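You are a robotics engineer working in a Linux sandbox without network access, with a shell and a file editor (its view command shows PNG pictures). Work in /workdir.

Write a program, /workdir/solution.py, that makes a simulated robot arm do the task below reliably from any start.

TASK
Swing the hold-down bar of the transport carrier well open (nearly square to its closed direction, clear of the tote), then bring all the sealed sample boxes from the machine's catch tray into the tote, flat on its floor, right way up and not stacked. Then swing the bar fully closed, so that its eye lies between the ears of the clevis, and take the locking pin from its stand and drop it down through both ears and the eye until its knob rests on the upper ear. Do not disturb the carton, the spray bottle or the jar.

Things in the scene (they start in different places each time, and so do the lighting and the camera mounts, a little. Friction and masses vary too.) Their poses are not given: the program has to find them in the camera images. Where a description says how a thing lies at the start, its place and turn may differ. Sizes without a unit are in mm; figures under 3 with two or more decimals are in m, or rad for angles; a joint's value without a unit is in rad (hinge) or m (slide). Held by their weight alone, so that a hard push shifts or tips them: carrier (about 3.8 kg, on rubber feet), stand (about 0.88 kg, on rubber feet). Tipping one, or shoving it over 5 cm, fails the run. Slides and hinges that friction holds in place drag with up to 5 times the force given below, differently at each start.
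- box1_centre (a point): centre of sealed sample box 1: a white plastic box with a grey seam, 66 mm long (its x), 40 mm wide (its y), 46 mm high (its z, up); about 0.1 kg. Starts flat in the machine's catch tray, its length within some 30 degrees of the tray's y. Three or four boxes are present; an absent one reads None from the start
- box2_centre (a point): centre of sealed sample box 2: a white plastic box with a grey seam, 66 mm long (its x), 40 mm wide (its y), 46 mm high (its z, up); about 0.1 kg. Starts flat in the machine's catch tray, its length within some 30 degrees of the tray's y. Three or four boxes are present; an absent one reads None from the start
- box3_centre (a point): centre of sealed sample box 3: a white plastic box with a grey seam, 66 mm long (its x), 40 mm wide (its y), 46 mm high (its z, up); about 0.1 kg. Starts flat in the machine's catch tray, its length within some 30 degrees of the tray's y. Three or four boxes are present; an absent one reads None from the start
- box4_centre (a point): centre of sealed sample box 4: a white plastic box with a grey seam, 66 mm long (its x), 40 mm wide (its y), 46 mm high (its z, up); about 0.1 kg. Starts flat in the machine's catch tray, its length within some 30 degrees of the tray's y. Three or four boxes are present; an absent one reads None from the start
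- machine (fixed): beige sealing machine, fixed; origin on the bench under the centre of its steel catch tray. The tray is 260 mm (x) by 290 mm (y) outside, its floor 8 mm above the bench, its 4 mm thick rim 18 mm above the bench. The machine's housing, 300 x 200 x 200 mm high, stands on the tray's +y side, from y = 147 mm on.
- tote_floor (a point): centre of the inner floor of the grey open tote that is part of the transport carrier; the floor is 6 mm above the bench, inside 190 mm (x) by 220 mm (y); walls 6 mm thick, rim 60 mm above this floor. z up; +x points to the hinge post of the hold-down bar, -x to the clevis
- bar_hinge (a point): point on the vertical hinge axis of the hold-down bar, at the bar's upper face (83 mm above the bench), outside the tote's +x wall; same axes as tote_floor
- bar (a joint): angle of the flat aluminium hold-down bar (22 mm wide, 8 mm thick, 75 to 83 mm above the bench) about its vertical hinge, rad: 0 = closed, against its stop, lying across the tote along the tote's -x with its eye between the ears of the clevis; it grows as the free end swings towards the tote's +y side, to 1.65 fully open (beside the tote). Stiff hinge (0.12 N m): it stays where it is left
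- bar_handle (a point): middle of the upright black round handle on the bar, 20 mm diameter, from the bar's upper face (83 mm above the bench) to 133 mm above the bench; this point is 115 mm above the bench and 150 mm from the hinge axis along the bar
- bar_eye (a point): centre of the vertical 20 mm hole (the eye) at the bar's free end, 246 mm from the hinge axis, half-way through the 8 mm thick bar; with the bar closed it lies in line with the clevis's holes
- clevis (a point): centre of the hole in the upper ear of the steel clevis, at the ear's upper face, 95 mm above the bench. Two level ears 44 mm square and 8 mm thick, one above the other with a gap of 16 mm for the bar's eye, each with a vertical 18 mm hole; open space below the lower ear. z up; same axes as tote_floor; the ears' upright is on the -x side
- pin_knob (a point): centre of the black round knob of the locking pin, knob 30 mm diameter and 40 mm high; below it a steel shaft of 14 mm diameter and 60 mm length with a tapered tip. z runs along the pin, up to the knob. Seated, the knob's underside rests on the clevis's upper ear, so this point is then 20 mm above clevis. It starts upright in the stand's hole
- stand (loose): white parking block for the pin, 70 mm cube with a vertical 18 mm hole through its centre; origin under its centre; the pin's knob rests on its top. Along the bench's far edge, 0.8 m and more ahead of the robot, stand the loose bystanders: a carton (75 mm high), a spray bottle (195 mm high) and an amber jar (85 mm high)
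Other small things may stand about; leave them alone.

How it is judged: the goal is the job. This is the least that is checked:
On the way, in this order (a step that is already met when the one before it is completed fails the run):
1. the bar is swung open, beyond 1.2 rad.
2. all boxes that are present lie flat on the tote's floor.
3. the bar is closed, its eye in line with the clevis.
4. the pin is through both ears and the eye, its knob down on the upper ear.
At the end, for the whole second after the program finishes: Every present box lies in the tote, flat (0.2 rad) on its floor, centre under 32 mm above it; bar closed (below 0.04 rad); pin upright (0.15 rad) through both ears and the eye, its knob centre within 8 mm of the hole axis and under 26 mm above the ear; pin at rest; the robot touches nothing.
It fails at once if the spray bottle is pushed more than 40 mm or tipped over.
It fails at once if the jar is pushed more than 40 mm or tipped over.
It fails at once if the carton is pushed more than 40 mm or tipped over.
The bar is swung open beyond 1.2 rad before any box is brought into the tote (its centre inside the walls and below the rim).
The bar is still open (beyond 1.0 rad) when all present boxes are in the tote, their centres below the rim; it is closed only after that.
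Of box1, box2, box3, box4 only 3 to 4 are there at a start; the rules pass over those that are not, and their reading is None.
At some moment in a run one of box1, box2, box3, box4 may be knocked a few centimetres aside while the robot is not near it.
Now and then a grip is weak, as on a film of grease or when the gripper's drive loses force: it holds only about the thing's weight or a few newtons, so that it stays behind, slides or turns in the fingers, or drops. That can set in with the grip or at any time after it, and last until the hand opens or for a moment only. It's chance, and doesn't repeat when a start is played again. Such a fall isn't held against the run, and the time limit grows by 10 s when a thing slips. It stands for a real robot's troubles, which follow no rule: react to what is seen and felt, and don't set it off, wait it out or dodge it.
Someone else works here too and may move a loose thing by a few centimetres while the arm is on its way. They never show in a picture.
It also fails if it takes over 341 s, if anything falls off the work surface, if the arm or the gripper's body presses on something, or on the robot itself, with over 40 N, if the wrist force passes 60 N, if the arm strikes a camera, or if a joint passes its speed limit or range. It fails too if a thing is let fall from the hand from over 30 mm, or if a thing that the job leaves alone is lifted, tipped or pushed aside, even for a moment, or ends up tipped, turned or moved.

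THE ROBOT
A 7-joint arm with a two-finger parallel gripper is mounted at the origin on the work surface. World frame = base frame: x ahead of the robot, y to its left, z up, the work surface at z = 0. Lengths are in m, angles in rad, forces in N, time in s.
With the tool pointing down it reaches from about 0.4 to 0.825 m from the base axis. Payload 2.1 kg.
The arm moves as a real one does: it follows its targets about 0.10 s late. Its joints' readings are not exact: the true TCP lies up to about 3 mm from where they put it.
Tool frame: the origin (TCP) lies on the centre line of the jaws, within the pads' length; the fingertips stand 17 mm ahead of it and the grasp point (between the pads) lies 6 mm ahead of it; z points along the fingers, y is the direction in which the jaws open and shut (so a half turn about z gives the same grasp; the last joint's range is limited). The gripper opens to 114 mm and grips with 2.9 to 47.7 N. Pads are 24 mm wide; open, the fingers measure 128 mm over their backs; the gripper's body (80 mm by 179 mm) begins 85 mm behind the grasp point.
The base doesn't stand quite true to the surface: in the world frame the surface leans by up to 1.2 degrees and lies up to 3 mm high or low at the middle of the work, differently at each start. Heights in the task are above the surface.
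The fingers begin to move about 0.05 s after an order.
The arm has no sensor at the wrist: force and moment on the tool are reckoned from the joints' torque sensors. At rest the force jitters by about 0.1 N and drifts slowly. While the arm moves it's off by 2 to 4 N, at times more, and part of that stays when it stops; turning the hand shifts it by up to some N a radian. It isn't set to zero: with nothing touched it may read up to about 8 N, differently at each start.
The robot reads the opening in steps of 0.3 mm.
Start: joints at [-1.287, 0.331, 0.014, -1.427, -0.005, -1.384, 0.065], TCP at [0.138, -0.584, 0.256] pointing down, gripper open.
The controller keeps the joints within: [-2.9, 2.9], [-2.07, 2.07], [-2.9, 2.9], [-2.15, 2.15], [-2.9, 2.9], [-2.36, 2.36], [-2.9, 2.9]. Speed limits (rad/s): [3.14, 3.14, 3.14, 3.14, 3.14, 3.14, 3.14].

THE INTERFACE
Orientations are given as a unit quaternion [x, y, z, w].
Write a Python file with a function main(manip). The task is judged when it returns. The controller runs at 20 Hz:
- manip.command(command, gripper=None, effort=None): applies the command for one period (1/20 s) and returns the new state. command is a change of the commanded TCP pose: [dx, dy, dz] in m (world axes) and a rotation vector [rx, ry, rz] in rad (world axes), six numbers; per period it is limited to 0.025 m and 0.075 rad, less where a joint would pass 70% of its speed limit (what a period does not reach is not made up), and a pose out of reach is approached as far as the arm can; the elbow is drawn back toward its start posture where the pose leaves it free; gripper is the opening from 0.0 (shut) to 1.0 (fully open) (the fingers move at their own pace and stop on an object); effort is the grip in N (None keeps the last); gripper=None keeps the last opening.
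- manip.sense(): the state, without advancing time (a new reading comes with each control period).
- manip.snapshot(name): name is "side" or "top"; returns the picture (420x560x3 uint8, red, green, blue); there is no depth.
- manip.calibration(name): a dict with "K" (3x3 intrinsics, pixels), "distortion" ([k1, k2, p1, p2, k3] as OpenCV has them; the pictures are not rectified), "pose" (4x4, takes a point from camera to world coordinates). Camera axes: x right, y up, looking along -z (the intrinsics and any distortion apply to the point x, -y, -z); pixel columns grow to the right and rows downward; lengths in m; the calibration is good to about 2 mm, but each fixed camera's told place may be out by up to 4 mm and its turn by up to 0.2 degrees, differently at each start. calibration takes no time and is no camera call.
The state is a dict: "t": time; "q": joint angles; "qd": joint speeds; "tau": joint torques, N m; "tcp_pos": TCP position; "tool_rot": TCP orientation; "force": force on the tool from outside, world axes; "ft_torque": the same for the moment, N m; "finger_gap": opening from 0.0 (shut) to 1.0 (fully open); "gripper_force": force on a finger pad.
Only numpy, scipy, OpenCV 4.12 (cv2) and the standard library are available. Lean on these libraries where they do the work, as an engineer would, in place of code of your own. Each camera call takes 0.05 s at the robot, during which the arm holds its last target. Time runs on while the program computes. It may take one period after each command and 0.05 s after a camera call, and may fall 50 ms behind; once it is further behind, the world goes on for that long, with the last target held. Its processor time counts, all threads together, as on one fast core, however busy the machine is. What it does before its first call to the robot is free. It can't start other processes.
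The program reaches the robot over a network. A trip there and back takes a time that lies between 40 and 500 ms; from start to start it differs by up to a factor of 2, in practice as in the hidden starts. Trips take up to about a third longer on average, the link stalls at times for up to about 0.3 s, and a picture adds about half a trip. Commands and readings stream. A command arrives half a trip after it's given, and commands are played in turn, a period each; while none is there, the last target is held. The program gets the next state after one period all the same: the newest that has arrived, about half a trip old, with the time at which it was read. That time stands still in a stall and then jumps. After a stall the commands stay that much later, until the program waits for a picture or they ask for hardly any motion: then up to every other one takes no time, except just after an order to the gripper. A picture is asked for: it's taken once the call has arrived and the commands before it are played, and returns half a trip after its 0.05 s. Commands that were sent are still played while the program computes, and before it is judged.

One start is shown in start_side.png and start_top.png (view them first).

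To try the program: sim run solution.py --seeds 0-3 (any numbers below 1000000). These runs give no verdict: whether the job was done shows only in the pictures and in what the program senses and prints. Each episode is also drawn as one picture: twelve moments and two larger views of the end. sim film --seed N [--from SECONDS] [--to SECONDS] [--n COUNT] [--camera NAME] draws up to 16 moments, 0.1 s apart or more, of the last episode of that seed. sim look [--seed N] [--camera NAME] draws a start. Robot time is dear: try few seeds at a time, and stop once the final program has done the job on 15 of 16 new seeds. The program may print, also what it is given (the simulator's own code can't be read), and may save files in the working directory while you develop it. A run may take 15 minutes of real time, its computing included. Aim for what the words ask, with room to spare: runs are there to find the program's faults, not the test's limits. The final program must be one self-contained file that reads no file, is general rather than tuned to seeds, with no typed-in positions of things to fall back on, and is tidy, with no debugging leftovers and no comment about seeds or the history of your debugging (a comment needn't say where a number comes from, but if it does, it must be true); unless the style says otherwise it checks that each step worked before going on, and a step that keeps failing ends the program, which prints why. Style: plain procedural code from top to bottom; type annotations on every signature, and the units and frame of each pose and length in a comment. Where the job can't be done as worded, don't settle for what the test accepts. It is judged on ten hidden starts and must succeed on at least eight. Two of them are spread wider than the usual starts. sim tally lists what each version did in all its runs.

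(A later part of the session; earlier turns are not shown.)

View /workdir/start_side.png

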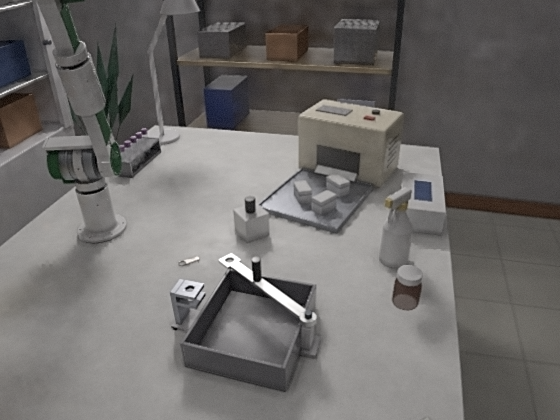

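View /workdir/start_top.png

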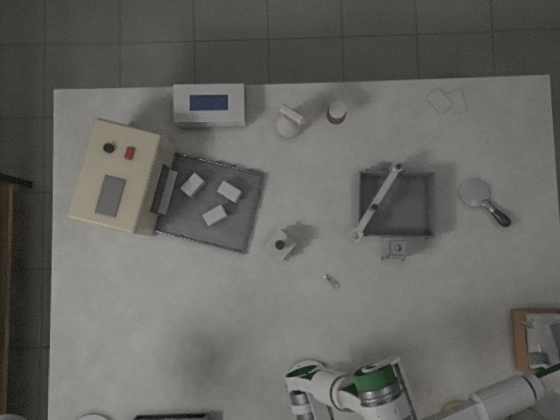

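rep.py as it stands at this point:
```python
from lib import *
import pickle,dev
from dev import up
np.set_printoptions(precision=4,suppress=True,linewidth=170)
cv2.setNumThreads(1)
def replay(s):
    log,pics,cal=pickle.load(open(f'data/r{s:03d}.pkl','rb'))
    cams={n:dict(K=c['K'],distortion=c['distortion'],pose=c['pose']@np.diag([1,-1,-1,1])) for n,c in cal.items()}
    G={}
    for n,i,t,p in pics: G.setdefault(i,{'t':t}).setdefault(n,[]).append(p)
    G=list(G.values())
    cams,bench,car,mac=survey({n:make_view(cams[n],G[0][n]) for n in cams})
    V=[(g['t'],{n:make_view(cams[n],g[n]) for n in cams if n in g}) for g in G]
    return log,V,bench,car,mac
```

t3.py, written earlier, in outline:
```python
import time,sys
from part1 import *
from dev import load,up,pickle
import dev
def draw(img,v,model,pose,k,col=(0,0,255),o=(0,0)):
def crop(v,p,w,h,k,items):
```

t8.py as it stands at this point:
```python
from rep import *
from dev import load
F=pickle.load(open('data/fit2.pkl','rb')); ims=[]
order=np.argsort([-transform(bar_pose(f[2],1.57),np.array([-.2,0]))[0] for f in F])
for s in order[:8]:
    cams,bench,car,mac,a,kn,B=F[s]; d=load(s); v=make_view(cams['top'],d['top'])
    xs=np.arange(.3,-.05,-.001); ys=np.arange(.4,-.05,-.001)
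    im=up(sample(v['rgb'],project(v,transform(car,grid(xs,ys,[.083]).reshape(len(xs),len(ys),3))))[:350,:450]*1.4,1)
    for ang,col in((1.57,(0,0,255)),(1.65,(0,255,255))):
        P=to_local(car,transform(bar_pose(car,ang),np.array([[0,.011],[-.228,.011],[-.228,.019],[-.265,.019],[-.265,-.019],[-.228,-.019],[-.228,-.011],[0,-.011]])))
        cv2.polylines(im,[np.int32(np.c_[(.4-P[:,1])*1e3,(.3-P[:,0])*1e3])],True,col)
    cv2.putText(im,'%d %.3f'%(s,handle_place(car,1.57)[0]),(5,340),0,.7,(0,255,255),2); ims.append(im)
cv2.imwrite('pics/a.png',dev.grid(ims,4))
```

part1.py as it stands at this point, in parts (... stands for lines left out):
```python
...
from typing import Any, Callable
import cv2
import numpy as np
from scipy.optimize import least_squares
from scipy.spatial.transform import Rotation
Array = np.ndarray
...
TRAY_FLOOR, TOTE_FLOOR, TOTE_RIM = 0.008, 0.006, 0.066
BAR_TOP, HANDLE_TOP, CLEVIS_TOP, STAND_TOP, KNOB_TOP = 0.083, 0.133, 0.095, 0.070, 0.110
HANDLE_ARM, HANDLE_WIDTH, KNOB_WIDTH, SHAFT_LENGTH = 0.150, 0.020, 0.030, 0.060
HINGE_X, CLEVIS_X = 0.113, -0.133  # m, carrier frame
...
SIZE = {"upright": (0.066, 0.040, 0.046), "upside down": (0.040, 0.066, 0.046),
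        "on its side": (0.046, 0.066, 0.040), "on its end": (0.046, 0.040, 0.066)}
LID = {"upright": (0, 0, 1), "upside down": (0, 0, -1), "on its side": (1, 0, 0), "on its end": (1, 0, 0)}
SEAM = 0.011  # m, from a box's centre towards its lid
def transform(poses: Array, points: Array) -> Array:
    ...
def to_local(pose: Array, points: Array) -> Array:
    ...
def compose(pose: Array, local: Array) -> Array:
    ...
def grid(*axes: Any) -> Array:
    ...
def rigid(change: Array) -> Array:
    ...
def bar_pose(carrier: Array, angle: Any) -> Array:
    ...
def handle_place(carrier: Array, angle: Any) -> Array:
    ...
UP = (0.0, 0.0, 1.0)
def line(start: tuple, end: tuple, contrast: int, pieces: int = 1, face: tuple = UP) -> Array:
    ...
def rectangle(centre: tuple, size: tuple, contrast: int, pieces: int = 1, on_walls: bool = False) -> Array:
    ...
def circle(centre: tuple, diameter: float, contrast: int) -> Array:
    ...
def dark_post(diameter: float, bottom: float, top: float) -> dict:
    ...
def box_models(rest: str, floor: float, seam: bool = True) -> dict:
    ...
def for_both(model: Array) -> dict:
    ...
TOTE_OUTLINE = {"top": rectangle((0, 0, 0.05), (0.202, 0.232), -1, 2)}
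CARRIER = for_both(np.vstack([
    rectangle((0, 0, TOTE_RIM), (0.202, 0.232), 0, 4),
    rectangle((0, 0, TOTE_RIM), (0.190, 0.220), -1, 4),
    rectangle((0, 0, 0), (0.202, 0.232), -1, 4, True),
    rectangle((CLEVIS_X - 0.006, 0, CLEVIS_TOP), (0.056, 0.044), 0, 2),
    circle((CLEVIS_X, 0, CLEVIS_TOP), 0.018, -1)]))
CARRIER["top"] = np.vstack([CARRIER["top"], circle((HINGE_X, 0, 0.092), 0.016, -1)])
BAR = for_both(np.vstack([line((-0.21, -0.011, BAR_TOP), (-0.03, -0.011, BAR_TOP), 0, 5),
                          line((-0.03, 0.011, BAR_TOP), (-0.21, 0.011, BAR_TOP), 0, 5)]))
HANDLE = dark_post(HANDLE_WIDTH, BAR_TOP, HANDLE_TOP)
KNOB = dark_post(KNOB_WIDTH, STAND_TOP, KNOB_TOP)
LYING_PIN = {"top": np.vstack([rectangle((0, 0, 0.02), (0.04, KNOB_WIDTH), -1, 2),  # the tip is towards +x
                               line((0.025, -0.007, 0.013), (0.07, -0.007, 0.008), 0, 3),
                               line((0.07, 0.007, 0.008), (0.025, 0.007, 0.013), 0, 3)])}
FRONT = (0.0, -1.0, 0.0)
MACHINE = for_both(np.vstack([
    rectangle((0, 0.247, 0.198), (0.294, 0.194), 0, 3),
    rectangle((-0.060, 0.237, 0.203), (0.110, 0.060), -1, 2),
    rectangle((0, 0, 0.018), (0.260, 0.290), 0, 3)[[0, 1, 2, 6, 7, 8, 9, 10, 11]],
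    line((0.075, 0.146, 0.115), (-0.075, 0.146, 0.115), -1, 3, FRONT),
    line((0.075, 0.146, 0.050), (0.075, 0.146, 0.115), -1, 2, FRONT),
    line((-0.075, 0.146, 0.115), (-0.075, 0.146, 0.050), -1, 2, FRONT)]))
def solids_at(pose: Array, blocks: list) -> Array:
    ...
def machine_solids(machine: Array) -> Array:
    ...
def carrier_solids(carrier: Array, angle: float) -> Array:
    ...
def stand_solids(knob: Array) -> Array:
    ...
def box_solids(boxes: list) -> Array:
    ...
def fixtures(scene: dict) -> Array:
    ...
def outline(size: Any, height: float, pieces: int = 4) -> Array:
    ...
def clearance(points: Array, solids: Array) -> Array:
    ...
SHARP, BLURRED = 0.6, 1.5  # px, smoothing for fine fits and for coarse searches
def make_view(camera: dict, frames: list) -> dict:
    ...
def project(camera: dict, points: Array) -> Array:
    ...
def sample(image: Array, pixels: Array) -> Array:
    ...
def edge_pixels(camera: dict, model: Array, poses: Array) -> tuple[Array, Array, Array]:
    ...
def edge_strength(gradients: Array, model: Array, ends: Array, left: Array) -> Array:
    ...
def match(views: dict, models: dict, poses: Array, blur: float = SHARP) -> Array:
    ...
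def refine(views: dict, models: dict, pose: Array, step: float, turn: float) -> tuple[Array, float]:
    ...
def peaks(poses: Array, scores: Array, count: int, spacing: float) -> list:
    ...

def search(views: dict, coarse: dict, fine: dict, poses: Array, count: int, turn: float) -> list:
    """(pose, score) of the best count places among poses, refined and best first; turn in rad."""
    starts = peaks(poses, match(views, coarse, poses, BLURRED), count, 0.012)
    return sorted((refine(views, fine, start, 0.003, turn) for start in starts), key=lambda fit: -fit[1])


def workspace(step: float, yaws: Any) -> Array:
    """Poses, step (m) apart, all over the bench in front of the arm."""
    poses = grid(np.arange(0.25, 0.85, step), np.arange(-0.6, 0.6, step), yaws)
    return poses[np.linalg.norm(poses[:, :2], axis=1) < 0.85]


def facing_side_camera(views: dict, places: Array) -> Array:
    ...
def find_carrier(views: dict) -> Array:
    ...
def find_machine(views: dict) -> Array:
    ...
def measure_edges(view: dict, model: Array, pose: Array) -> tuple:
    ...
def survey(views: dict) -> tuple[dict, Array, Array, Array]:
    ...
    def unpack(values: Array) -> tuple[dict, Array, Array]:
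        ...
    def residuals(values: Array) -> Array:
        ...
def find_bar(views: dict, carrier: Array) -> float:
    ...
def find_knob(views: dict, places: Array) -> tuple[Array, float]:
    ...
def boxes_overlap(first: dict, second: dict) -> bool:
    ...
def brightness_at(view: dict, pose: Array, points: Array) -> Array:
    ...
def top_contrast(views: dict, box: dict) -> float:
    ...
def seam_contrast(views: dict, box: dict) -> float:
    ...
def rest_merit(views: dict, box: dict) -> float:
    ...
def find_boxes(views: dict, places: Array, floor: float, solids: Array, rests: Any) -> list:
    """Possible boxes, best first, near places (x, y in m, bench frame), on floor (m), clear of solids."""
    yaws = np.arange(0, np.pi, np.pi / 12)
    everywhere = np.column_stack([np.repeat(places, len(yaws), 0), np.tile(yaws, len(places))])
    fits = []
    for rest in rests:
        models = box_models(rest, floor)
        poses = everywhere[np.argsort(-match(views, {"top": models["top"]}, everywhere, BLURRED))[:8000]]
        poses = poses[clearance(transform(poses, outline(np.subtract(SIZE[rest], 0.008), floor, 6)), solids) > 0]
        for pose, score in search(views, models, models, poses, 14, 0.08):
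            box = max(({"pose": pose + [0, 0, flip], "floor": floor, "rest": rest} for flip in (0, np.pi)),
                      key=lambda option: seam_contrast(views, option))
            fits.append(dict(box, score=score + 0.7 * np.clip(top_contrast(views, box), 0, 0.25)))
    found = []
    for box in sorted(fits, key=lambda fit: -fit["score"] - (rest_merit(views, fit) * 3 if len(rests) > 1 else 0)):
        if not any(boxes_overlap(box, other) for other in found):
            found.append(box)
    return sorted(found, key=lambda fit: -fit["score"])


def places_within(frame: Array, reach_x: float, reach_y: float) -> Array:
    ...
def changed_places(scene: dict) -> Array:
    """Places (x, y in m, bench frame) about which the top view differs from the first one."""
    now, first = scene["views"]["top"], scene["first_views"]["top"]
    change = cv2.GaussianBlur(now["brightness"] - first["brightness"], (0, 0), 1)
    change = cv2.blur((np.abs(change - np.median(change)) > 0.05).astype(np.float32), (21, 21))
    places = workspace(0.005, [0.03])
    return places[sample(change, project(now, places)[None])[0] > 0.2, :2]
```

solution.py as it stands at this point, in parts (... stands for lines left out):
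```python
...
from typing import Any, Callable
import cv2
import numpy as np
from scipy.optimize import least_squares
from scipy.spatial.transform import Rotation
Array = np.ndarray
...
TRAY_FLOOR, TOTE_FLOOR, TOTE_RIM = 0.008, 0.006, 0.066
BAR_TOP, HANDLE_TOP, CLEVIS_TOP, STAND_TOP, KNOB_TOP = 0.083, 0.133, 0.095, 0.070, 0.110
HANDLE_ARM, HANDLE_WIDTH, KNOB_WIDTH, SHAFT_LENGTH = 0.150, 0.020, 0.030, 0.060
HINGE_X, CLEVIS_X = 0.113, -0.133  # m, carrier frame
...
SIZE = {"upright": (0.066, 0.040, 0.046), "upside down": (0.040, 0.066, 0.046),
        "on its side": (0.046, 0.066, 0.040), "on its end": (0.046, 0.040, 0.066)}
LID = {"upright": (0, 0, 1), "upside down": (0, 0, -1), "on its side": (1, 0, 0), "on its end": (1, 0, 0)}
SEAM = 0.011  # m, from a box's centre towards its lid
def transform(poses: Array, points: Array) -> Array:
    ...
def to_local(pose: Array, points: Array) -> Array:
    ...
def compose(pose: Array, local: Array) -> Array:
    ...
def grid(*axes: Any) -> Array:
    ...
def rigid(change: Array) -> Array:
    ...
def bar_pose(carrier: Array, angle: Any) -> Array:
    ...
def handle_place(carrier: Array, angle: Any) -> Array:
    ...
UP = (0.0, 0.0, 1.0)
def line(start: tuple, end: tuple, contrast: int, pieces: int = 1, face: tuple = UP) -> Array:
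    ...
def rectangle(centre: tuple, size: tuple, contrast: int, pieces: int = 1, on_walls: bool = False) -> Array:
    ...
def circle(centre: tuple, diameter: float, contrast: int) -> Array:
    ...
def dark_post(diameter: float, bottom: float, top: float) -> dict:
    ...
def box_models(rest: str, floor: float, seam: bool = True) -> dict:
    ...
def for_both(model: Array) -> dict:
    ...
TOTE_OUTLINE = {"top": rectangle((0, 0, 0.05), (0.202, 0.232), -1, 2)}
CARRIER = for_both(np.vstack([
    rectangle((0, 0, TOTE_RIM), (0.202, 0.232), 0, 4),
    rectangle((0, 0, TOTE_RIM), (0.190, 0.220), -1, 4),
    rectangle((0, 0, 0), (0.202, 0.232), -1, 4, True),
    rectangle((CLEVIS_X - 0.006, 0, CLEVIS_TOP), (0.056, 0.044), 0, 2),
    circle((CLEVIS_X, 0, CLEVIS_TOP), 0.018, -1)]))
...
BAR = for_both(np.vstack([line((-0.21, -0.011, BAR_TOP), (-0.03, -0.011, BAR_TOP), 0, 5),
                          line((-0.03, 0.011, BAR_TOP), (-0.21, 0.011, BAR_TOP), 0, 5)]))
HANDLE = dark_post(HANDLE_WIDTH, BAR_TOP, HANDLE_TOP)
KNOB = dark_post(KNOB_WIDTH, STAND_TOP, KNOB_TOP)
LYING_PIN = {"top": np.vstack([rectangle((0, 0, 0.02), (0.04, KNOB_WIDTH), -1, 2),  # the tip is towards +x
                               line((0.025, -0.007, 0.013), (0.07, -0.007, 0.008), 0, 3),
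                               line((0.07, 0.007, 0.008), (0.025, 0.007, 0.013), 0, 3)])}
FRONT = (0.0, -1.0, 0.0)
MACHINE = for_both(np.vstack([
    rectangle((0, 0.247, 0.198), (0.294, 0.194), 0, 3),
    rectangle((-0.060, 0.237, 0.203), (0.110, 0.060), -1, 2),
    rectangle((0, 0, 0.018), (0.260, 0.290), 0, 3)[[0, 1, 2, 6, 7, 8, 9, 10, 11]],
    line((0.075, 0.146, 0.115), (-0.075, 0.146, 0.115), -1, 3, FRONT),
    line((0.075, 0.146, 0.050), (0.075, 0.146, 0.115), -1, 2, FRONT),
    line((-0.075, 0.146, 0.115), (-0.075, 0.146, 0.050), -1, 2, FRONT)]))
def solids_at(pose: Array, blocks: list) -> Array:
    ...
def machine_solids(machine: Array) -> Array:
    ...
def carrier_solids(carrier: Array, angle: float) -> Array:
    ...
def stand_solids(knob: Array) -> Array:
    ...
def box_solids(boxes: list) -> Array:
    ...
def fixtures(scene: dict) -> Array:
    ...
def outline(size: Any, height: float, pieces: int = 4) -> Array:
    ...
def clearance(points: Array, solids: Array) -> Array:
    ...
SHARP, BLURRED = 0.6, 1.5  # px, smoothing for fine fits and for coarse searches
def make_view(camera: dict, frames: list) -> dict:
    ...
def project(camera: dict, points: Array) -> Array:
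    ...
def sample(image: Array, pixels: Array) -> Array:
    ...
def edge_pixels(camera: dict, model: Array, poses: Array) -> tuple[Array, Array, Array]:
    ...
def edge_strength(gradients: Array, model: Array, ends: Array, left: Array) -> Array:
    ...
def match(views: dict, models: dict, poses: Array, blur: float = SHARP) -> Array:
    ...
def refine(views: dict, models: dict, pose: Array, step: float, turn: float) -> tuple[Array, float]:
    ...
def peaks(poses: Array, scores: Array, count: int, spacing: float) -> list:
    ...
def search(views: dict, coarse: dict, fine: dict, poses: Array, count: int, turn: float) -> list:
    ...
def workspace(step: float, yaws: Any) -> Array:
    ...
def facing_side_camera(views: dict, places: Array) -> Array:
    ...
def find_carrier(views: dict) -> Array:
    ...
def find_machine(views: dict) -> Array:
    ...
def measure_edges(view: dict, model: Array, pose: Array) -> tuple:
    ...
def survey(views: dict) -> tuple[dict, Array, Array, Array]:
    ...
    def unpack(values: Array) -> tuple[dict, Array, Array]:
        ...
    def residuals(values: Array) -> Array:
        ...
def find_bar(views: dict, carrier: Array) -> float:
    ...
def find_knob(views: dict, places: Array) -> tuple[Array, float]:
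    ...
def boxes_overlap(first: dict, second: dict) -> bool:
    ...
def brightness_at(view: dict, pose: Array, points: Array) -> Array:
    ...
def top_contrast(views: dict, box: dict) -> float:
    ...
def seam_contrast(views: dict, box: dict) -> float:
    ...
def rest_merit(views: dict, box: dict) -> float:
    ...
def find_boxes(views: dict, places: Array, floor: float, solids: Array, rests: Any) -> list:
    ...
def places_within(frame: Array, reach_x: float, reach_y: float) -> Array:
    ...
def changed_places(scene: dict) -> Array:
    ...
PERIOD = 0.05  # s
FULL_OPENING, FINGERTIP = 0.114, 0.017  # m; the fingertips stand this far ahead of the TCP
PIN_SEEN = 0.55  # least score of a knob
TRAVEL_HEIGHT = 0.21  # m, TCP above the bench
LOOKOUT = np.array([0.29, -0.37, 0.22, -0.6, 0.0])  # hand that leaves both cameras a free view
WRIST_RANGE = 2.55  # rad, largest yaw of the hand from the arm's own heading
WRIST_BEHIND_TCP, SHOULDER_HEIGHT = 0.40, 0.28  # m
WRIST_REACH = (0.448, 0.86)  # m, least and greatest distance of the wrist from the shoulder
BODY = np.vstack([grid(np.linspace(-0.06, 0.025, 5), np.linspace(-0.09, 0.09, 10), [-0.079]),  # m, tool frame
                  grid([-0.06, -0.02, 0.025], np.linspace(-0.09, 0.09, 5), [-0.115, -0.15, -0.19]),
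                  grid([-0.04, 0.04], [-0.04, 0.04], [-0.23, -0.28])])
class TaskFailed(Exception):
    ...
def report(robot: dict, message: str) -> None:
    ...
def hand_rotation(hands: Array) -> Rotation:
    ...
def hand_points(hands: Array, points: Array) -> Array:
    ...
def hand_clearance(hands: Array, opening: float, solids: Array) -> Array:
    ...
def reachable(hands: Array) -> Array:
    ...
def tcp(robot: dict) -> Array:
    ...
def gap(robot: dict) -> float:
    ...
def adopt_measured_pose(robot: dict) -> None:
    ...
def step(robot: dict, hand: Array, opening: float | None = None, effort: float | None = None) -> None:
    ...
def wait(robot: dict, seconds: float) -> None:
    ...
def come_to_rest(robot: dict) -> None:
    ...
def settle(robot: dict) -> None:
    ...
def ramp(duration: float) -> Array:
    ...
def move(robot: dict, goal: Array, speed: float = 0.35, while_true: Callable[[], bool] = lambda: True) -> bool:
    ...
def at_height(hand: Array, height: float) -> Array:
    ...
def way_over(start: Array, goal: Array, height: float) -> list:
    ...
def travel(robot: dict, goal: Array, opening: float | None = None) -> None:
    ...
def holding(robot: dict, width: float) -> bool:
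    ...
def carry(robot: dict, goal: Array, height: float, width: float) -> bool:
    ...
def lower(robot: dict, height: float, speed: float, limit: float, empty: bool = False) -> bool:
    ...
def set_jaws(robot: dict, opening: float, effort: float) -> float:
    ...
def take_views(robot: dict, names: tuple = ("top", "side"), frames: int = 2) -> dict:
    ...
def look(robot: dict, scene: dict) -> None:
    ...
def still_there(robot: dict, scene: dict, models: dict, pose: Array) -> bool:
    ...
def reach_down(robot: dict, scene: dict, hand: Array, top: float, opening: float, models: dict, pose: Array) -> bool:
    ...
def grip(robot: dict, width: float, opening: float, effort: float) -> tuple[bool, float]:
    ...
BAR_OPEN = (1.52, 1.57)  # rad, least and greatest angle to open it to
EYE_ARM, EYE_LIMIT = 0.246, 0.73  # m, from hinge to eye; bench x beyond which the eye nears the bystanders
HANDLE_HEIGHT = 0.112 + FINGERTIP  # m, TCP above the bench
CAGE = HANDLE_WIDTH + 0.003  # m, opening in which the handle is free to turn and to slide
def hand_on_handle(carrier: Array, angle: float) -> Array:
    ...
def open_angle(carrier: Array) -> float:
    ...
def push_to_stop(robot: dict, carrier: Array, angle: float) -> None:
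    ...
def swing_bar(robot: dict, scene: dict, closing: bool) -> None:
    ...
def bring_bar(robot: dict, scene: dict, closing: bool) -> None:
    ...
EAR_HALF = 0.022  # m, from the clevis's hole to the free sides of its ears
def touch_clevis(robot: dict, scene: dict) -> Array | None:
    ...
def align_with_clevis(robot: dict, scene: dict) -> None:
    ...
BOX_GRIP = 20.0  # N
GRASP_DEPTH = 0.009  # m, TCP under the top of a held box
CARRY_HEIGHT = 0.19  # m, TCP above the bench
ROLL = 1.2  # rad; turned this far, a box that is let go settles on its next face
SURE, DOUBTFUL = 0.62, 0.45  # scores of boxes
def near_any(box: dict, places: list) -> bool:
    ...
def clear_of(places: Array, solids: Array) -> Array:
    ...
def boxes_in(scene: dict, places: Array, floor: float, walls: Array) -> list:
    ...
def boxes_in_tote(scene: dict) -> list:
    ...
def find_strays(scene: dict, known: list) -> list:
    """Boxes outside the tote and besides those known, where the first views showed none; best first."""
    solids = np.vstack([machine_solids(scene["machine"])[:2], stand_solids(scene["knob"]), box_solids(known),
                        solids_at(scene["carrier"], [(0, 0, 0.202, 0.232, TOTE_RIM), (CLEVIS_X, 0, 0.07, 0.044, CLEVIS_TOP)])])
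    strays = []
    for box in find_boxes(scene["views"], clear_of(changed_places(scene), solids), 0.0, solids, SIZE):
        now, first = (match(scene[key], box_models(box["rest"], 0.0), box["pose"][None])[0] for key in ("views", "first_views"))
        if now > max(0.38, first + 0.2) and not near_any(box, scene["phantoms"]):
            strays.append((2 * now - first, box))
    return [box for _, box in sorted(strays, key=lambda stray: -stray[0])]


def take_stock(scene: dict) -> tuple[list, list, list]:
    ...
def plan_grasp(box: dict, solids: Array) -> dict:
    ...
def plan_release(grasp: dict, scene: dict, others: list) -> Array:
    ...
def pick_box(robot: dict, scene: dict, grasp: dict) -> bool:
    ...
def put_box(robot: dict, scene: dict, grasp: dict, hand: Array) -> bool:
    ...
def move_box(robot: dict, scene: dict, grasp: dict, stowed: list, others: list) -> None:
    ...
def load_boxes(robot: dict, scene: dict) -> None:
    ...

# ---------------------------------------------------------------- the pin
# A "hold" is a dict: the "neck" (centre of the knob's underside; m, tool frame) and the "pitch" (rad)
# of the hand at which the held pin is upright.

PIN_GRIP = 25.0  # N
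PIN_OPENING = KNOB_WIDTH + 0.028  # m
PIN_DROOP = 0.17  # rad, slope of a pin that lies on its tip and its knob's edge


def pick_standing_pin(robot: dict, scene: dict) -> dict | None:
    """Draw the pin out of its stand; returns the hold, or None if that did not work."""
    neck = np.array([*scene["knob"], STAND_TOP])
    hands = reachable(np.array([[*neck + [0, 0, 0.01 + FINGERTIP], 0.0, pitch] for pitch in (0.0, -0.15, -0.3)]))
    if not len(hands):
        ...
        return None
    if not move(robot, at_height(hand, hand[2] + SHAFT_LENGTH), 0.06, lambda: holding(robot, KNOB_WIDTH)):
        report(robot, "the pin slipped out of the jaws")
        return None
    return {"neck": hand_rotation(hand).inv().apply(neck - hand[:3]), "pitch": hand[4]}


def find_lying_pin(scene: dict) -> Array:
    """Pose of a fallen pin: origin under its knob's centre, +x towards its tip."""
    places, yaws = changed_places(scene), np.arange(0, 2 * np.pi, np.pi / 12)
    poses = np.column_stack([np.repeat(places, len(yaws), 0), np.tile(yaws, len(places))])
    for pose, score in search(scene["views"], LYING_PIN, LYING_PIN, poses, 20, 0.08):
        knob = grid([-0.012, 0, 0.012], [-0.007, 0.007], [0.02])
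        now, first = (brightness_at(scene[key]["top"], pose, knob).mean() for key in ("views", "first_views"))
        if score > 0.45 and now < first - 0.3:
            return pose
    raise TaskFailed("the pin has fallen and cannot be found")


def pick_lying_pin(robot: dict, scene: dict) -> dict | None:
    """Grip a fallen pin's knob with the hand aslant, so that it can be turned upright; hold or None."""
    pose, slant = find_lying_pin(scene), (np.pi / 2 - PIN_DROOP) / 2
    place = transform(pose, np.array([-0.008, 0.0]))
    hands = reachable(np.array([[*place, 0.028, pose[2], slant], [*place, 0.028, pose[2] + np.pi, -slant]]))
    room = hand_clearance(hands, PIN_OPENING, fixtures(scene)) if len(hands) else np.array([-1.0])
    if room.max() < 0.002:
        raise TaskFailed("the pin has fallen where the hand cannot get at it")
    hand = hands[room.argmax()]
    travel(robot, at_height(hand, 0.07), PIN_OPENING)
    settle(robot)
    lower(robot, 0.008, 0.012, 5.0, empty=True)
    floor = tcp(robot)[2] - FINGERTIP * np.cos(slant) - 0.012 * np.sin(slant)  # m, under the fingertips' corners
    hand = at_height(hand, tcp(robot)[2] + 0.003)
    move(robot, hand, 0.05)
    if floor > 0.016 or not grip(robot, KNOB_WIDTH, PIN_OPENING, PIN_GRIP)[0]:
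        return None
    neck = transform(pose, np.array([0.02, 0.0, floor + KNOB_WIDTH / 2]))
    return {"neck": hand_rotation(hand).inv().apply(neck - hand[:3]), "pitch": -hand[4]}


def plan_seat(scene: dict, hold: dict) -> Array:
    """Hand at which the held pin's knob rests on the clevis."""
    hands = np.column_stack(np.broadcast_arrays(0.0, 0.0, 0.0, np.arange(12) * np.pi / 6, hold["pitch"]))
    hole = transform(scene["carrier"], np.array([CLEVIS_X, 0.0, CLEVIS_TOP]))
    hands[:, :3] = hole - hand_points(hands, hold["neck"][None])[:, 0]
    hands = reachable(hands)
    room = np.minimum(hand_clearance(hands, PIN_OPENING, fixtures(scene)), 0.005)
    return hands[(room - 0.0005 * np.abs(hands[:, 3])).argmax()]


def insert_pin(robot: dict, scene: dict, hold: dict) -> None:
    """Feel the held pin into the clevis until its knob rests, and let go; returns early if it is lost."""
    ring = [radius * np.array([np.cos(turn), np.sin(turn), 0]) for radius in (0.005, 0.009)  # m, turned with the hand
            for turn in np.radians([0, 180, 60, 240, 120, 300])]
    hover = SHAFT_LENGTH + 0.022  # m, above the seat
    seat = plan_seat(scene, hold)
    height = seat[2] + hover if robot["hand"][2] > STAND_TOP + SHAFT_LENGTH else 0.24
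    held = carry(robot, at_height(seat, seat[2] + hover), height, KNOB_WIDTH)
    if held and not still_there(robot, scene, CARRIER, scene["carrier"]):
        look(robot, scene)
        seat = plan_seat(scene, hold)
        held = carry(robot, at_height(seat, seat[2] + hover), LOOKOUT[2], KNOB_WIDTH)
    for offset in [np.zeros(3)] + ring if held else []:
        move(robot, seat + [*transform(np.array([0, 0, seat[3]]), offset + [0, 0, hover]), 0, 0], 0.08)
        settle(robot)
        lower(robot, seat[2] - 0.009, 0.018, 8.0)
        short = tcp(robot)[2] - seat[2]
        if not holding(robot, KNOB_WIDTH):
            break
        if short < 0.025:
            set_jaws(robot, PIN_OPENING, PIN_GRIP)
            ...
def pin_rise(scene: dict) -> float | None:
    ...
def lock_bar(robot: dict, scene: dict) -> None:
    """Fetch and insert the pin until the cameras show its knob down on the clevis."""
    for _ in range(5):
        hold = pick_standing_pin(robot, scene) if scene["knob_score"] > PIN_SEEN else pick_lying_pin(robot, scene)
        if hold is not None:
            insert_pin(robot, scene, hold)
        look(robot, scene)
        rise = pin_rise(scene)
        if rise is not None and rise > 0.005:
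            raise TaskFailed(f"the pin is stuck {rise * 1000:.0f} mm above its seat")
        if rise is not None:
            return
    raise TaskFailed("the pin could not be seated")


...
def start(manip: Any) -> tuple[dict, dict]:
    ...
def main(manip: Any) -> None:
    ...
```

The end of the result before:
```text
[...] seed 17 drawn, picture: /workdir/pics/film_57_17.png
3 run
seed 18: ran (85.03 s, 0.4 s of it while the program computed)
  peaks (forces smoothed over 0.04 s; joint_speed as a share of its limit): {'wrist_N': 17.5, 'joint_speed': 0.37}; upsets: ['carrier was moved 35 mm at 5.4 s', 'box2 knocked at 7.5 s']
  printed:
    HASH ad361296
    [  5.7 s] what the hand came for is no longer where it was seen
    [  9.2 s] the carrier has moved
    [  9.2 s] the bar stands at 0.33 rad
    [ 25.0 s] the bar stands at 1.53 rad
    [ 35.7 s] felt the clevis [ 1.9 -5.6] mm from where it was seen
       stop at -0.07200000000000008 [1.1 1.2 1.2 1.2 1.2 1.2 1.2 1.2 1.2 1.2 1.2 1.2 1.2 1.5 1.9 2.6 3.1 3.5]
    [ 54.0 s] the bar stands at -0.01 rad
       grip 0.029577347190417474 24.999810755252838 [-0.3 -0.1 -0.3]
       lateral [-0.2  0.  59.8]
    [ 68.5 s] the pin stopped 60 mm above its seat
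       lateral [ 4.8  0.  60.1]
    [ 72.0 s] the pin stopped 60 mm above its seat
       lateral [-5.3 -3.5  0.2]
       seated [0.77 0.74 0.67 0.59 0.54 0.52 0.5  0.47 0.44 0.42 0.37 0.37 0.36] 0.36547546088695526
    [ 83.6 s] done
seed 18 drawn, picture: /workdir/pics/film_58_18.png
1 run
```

```bash
cd /workdir; python3 - <<'E'
from rep import *
from t3 import crop
ims=[]
for s,p in {15:[0.468,-0.261,4.049],16:[0.477,-0.165,1.541],17:[0.435,-0.166,4.521]}.items():
    log,V,bench,car,mac=replay(s); v=V[-1][1]
    ims+=[crop(v['top'],[*p[:2],.02],100,80,5,[(LYING_PIN['top'],p,(0,0,255))]),crop(v['side'],[*p[:2],.02],100,80,5,[])]
cv2.imwrite('pics/a.png',dev.grid(ims[::2]+ims[1::2],3))
E
```

View /workdir/pics/a.png

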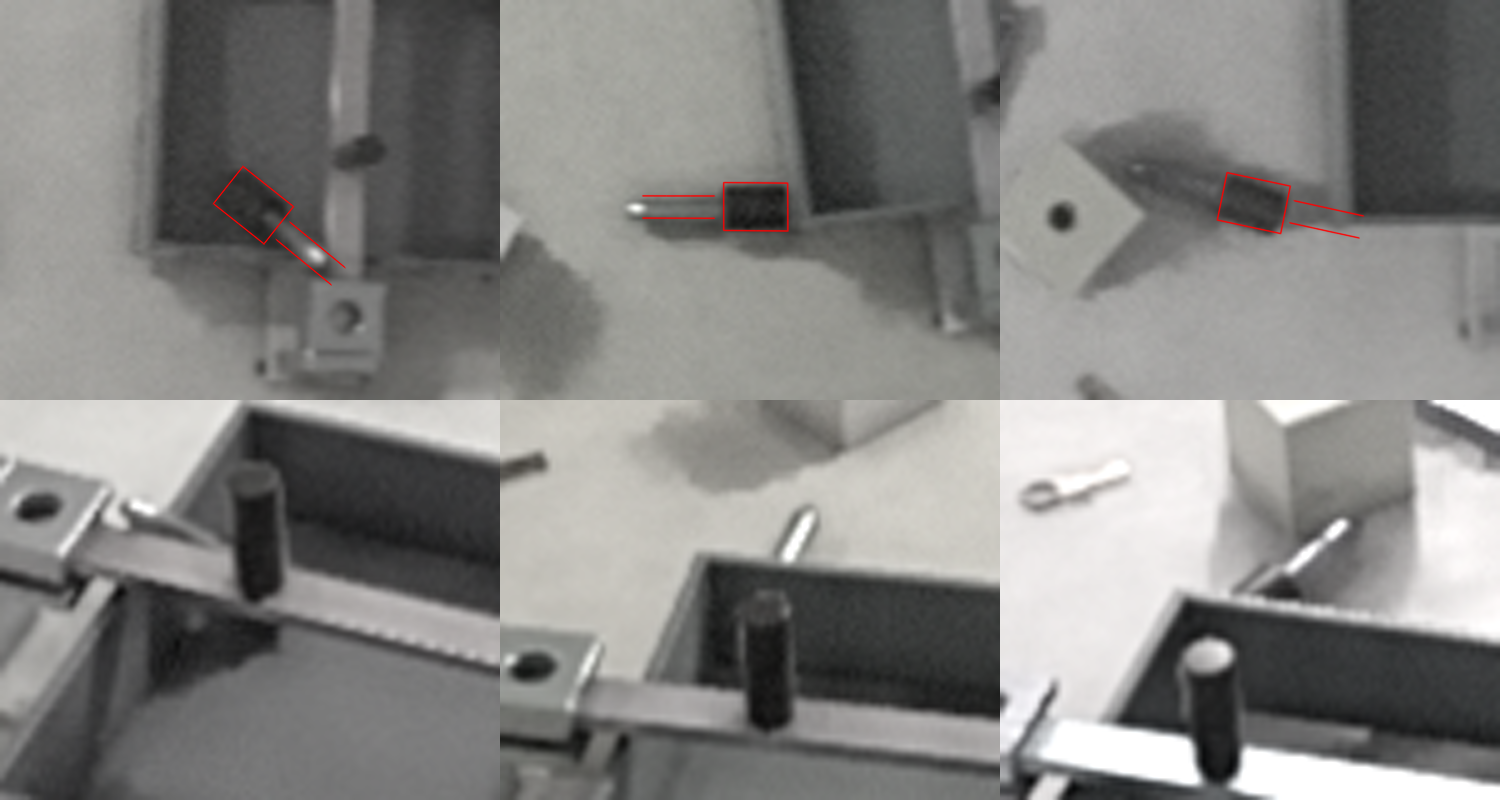

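```bash
cd /workdir; python3 - <<'E'
from rep import *
from t3 import crop
ims=[]
for s,p in {16:[0.477,-0.165,1.541],17:[0.435,-0.166,4.521-np.pi]}.items():
    log,V,bench,car,mac=replay(s); v=V[-1][1]
    ims+=[crop(v['side'],[p[0],p[1]+.04,.02],50,50,12,[(line((.02,0,.015),(.08,0,.015),0),p,(0,0,255)),(line((.02,0,.015),(.08,0,.004),0),p,(0,255,0))])]
cv2.imwrite('pics/a.png',dev.grid(ims,2))
E
```

View /workdir/pics/a.png

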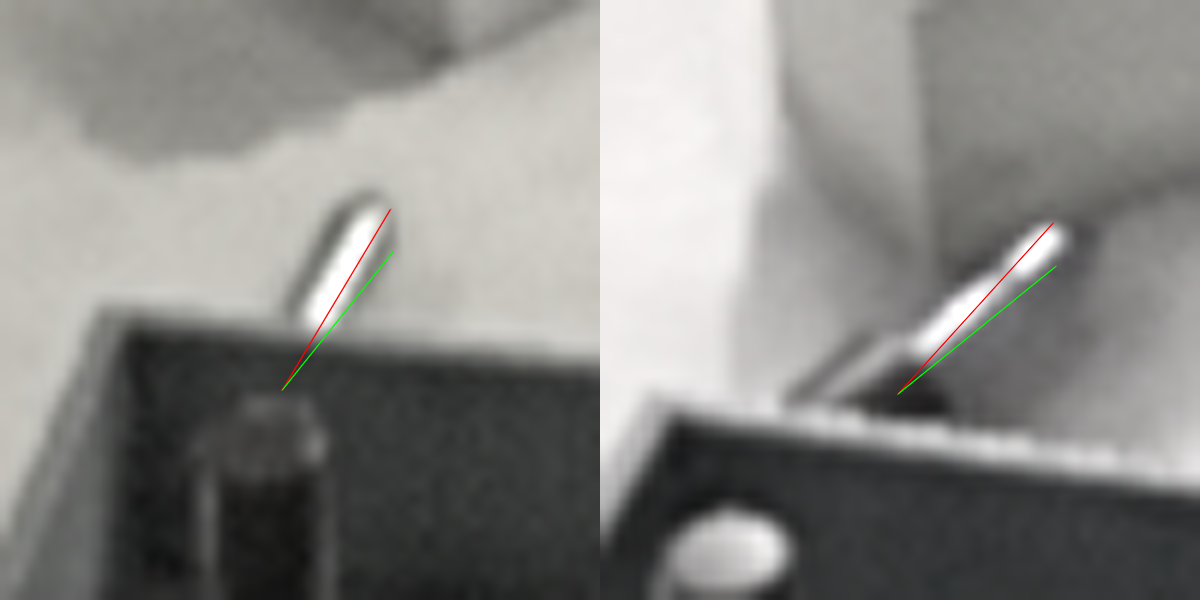

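```bash
cd /workdir; python3 - <<'E'
s=open('part1.py').read()
def rep(a,b):
    global s
    assert s.count(a)==1,a
    s=s.replace(a,b)
def cut(a,b,new):
    global s
    i=s.index(a); j=s.index(b,i) if b else len(s)
    s=s[:i]+new+s[j:]
cut('LYING_PIN =','FRONT =','''LYING_KNOB = {"top": rectangle((0, 0, 0.018), (0.04, KNOB_WIDTH), -1, 2)}
''')
rep("differs from the first one","differs from the earlier one")
rep('''now, first = scene["views"]["top"], scene["first_views"]["top"]
    change = cv2.GaussianBlur(now["brightness"] - first["brightness"]''','''now, earlier = scene["views"]["top"], scene["earlier_views"]["top"]
    change = cv2.GaussianBlur(now["brightness"] - earlier["brightness"]''')
rep('''def workspace(''','''def at_all_yaws(places: Array) -> Array:
    """Poses at places (x, y in m, bench frame), turned through half a turn in steps."""
    yaws = np.arange(0, np.pi, np.pi / 12)
    return np.column_stack([np.repeat(places, len(yaws), 0), np.tile(yaws, len(places))])


def workspace(''')
rep('''    yaws = np.arange(0, np.pi, np.pi / 12)
    everywhere = np.column_stack([np.repeat(places, len(yaws), 0), np.tile(yaws, len(places))])
    fits = []
''','''    everywhere, fits = at_all_yaws(places), []
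''')
open('part1.py','w').write(s)
s=open('part2.py').read()
rep('''PIN_DROOP = 0.17  # rad, slope of a pin that lies on its tip and its knob's edge
''','''SLANT = np.pi / 4  # rad; a lying pin gripped at this pitch is upright at the opposite pitch
''')
cut('def find_lying_pin','def plan_seat','''def find_lying_pin(scene: dict) -> Array:
    """Pose of a fallen pin: origin under its knob's centre, +x towards its tip."""
    def change(name: str, pose: Array, points: Array) -> Array:
        return brightness_at(scene["views"][name], pose, points) - brightness_at(scene["earlier_views"][name], pose, points)

    knob = grid([-0.012, 0, 0.012], [-0.007, 0.007], [0.02])  # m, pin frame
    shaft = grid(np.linspace(0.03, 0.075, 10), [-0.004, 0, 0.004], [0.017])
    for pose, score in search(scene["views"], LYING_KNOB, LYING_KNOB, at_all_yaws(changed_places(scene)), 20, 0.08):
        print("   lying", np.round(pose, 3), score, change("top", pose, knob).mean()) #DBG
        if score > 0.5 and change("top", pose, knob).mean() < -0.3:
            return max((pose, pose + [0, 0, np.pi]),
                       key=lambda way: sum(np.abs(change(name, way, shaft)).mean() for name in ("top", "side")))
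    raise TaskFailed("the pin has fallen and cannot be found")


def lay_pin_in_tray(robot: dict, scene: dict, pose: Array) -> None:
    """Lay the held pin, which lay at pose, in the empty tray with its tip towards the housing."""
    hand = robot["hand"]
    yaw = scene["machine"][2] + np.pi / 2 + hand[3] - pose[2]
    spots = transform(scene["machine"], np.array([[0.0, -0.04], [0.06, -0.04]]))
    goals = reachable(np.array([[*spot, 0.06, yaw + turn, hand[4]] for turn in (0, -0.5, 0.5, -1, 1) for spot in spots]))
    if carry(robot, goals[0], CARRY_HEIGHT, KNOB_WIDTH):
        settle(robot)
        lower(robot, 0.015, 0.015, 4.5)
    set_jaws(robot, PIN_OPENING, PIN_GRIP)


def pick_lying_pin(robot: dict, scene: dict) -> dict | None:
    """Grip a fallen pin's knob with the hand aslant and return the hold, or None if that did not work.

    Where there is no room for that, the pin is only moved to the tray, where there is.
    """
    pose = find_lying_pin(scene)
    place = transform(pose, np.array([-0.006, 0.0]))
    hands = reachable(np.array([[*place, 0.026, pose[2] + turn, pitch * np.cos(turn)]
                                for pitch in (SLANT, 0.0, -0.25, 0.25) for turn in (0, np.pi)]))
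    solids = np.vstack([fixtures(scene), box_solids(boxes_in_tote(scene))])
    print("   lying grasp", np.round(hands, 2), hand_clearance(hands, PIN_OPENING, solids)) #DBG
    hands = hands[hand_clearance(hands, PIN_OPENING, solids) > 0.002]
    if not len(hands):
        raise TaskFailed("the pin has fallen where the hand cannot get at it")
    hand = hands[0]
    travel(robot, at_height(hand, 0.1), PIN_OPENING)
    settle(robot)
    lower(robot, 0.045, 0.025, 6.0, empty=True) or lower(robot, 0.005, 0.012, 5.0, empty=True)
    floor = tcp(robot)[2] - FINGERTIP * np.cos(hand[4]) - 0.012 * np.sin(abs(hand[4]))  # m, under the fingertips
    print("   floor", floor) #DBG
    hand = at_height(hand, tcp(robot)[2] + 0.003)
    move(robot, hand, 0.05)
    if floor > 0.018 or not grip(robot, KNOB_WIDTH, PIN_OPENING, PIN_GRIP)[0]:
        return None
    if abs(hand[4]) < SLANT:
        lay_pin_in_tray(robot, scene, pose)
        return None
    neck = transform(pose, np.array([0.02, 0.0, floor + KNOB_WIDTH / 2]))
    return {"neck": hand_rotation(hand).inv().apply(neck - hand[:3]), "pitch": -hand[4]}


''')
rep('''    lower(robot, 0.045, 0.025, 6.0, empty=True) or lower(robot, 0.005, 0.012, 5.0, empty=True)
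''','''    if not lower(robot, 0.045, 0.025, 6.0, empty=True):
        lower(robot, 0.005, 0.012, 5.0, empty=True)
''')
rep('''    for _ in range(5):
        hold =''','''    scene["earlier_views"] = scene["views"]
    for _ in range(6):
        hold =''')
s=s.replace('"first_views"','"earlier_views"').replace("where the first views showed none","where the earlier views showed none")
rep('''now, first = (match''','''now, earlier = (match''')
rep('''round(first, 2))''','''round(earlier, 2))''')
rep('''max(0.38, first + 0.2)''','''max(0.38, earlier + 0.2)''')
rep('''2 * now - first''','''2 * now - earlier''')
open('part2.py','w').write(s)
E
echo 0.2 > plan.txt; bash goi.sh 16-17 | grep -v -e still -e touch
```

```text
seed 16: ran (82.86 s, 0.5 s of it while the program computed)
  peaks (forces smoothed over 0.04 s; joint_speed as a share of its limit): {'wrist_N': 38.06, 'joint_speed': 0.36}; upsets: ['carrier was moved 20 mm at 4.2 s']
  printed:
    HASH 3334806f
    [  5.4 s] what the hand came for is no longer where it was seen
    [  8.6 s] the carrier has moved
    [  8.6 s] the bar stands at 0.14 rad
    [ 23.9 s] the bar stands at 1.54 rad
    [ 33.4 s] felt the clevis [3.1 1.9] mm from where it was seen
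       stop at -0.07200000000000008 [1.7 1.6 1.6 1.7 1.7 1.7 1.7 1.8 1.8 1.8 1.8 1.8 1.9 1.9 2.6 3.2 3.9 4.5]
    [ 50.6 s] the bar stands at -0.00 rad
       grip 0.029577347190417474 24.99924749135971 [-0.7  0.2 -0.4]
    INJECT drop 0 [ 0.476 -0.042  0.204  0.     0.   ]
    [ 62.2 s] the pin slipped out of the jaws
       seated [0.19 0.25 0.2  0.11 0.11 0.1  0.1  0.09 0.07 0.05 0.03 0.03 0.11] 0.29458072036504745
       lying [ 0.499 -0.146  1.773] 0.7994033098220825 -1.0958005
       found [(0.34, 'ight'), (0.34, 'ight'), (0.33, 'ight'), (0.33, 'ight'), (0.31, 'ight')]
       lying grasp [[ 0.5  -0.15  0.03 -1.37 -0.79]
     [ 0.5  -0.15  0.03  1.77  0.  ]
     [ 0.5  -0.15  0.03 -1.37 -0.  ]
     [ 0.5  -0.15  0.03  1.77 -0.25]
     [ 0.5  -0.15  0.03 -1.37  0.25]
     [ 0.5  -0.15  0.03  1.77  0.25]
     [ 0.5  -0.15  0.03 -1.37 -0.25]] [-0.00467563  0.01683829  0.01683829  0.0130225   0.0130225   0.00547677
      0.00547677]
       floor 0.003721666944605812
       grip 0.029577347190417474 24.82114113328862 [-0.8  0.2 -0.9]
    Gave up: the arm cannot reach where it has to go.
seed 17: ran (87.02 s, 0.79 s of it while the program computed)
  peaks (forces smoothed over 0.04 s; joint_speed as a share of its limit): {'wrist_N': 24.02, 'joint_speed': 0.62}; upsets: ['box2 knocked at 38.8 s']
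  printed:
    HASH 089785d7
    [ 15.8 s] the bar stands at 1.53 rad
    [ 24.6 s] felt the clevis [ 3.2 -1.3] mm from where it was seen
       stop at -0.07200000000000008 [1.  1.1 1.1 1.2 1.1 1.1 1.1 1.1 1.1 1.1 1.1 1.1 1.1 1.6 2.6 3.2 3.9 4.6]
    [ 40.5 s] the bar stands at 0.00 rad
       grip 0.029577347190417474 24.996897876262665 [-0.4  0.3 -0.2]
    INJECT drop 0 [ 0.433 -0.117  0.204 -0.     0.   ]
    [ 50.6 s] the pin slipped out of the jaws
       seated [0.15 0.18 0.19 0.15 0.08 0.09 0.09 0.08 0.08 0.08 0.07 0.05 0.01] 0.3807722181081772
       lying [ 0.475 -0.176  1.347] 0.5667392015457153 -0.7705245
       found [(0.42, 'ight'), (0.34, 'ight'), (0.33, 'ight'), (0.3, 'ight'), (0.28, 'ight')]
       lying grasp [[ 0.47 -0.18  0.03  1.35  0.79]
     [ 0.47 -0.18  0.03 -1.79 -0.79]
     [ 0.47 -0.18  0.03  1.35  0.  ]
     [ 0.47 -0.18  0.03 -1.79 -0.  ]
     [ 0.47 -0.18  0.03  1.35 -0.25]
     [ 0.47 -0.18  0.03 -1.79  0.25]
     [ 0.47 -0.18  0.03  1.35  0.25]
     [ 0.47 -0.18  0.03 -1.79 -0.25]] [-0.01151263 -0.00365449  0.01057674  0.01057674  0.00687074  0.00687074
      0.00547677  0.00547677]
       floor -0.0001579631353558937
       grip 0.03675631495508191 22.255856841802597 [-0.7  0.2 -0.7]
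    [ 64.2 s] no good grip: 22 N at 37 mm
       seated [0.14 0.17 0.19 0.15 0.08 0.08 0.08 0.08 0.08 0.08 0.06 0.04 0.02] 0.39341919124126434
       lying [ 0.474 -0.175  1.449] 0.6286895275115967 -0.8255449
       found [(0.42, 'ight'), (0.34, 'ight'), (0.32, 'ight'), (0.31, 'ight')]
       lying grasp [[ 0.47 -0.18  0.03 -1.69 -0.79]
     [ 0.47 -0.18  0.03  1.45  0.  ]
     [ 0.47 -0.18  0.03 -1.69 -0.  ]
     [ 0.47 -0.18  0.03  1.45 -0.25]
     [ 0.47 -0.18  0.03 -1.69  0.25]
     [ 0.47 -0.18  0.03  1.45  0.25]
     [ 0.47 -0.18  0.03 -1.69 -0.25]] [-0.00181623  0.01514686  0.01514686  0.01136068  0.01136068  0.00547677
      0.00547677]
       floor -0.00012165933767057865
       grip 0.02986450590100405 14.133356809616089 [-1.   0.4 -0.1]
    [ 80.3 s] no good grip: 14 N at 30 mm
       grip 0.029577347190417474 24.955364763736725 [-0.1  0.   0.3]
    Gave up: the arm cannot reach where it has to go.
seed 16 drawn, picture: /workdir/pics/film_60_16.png
seed 17 drawn, picture: /workdir/pics/film_60_17.png
2 run
```

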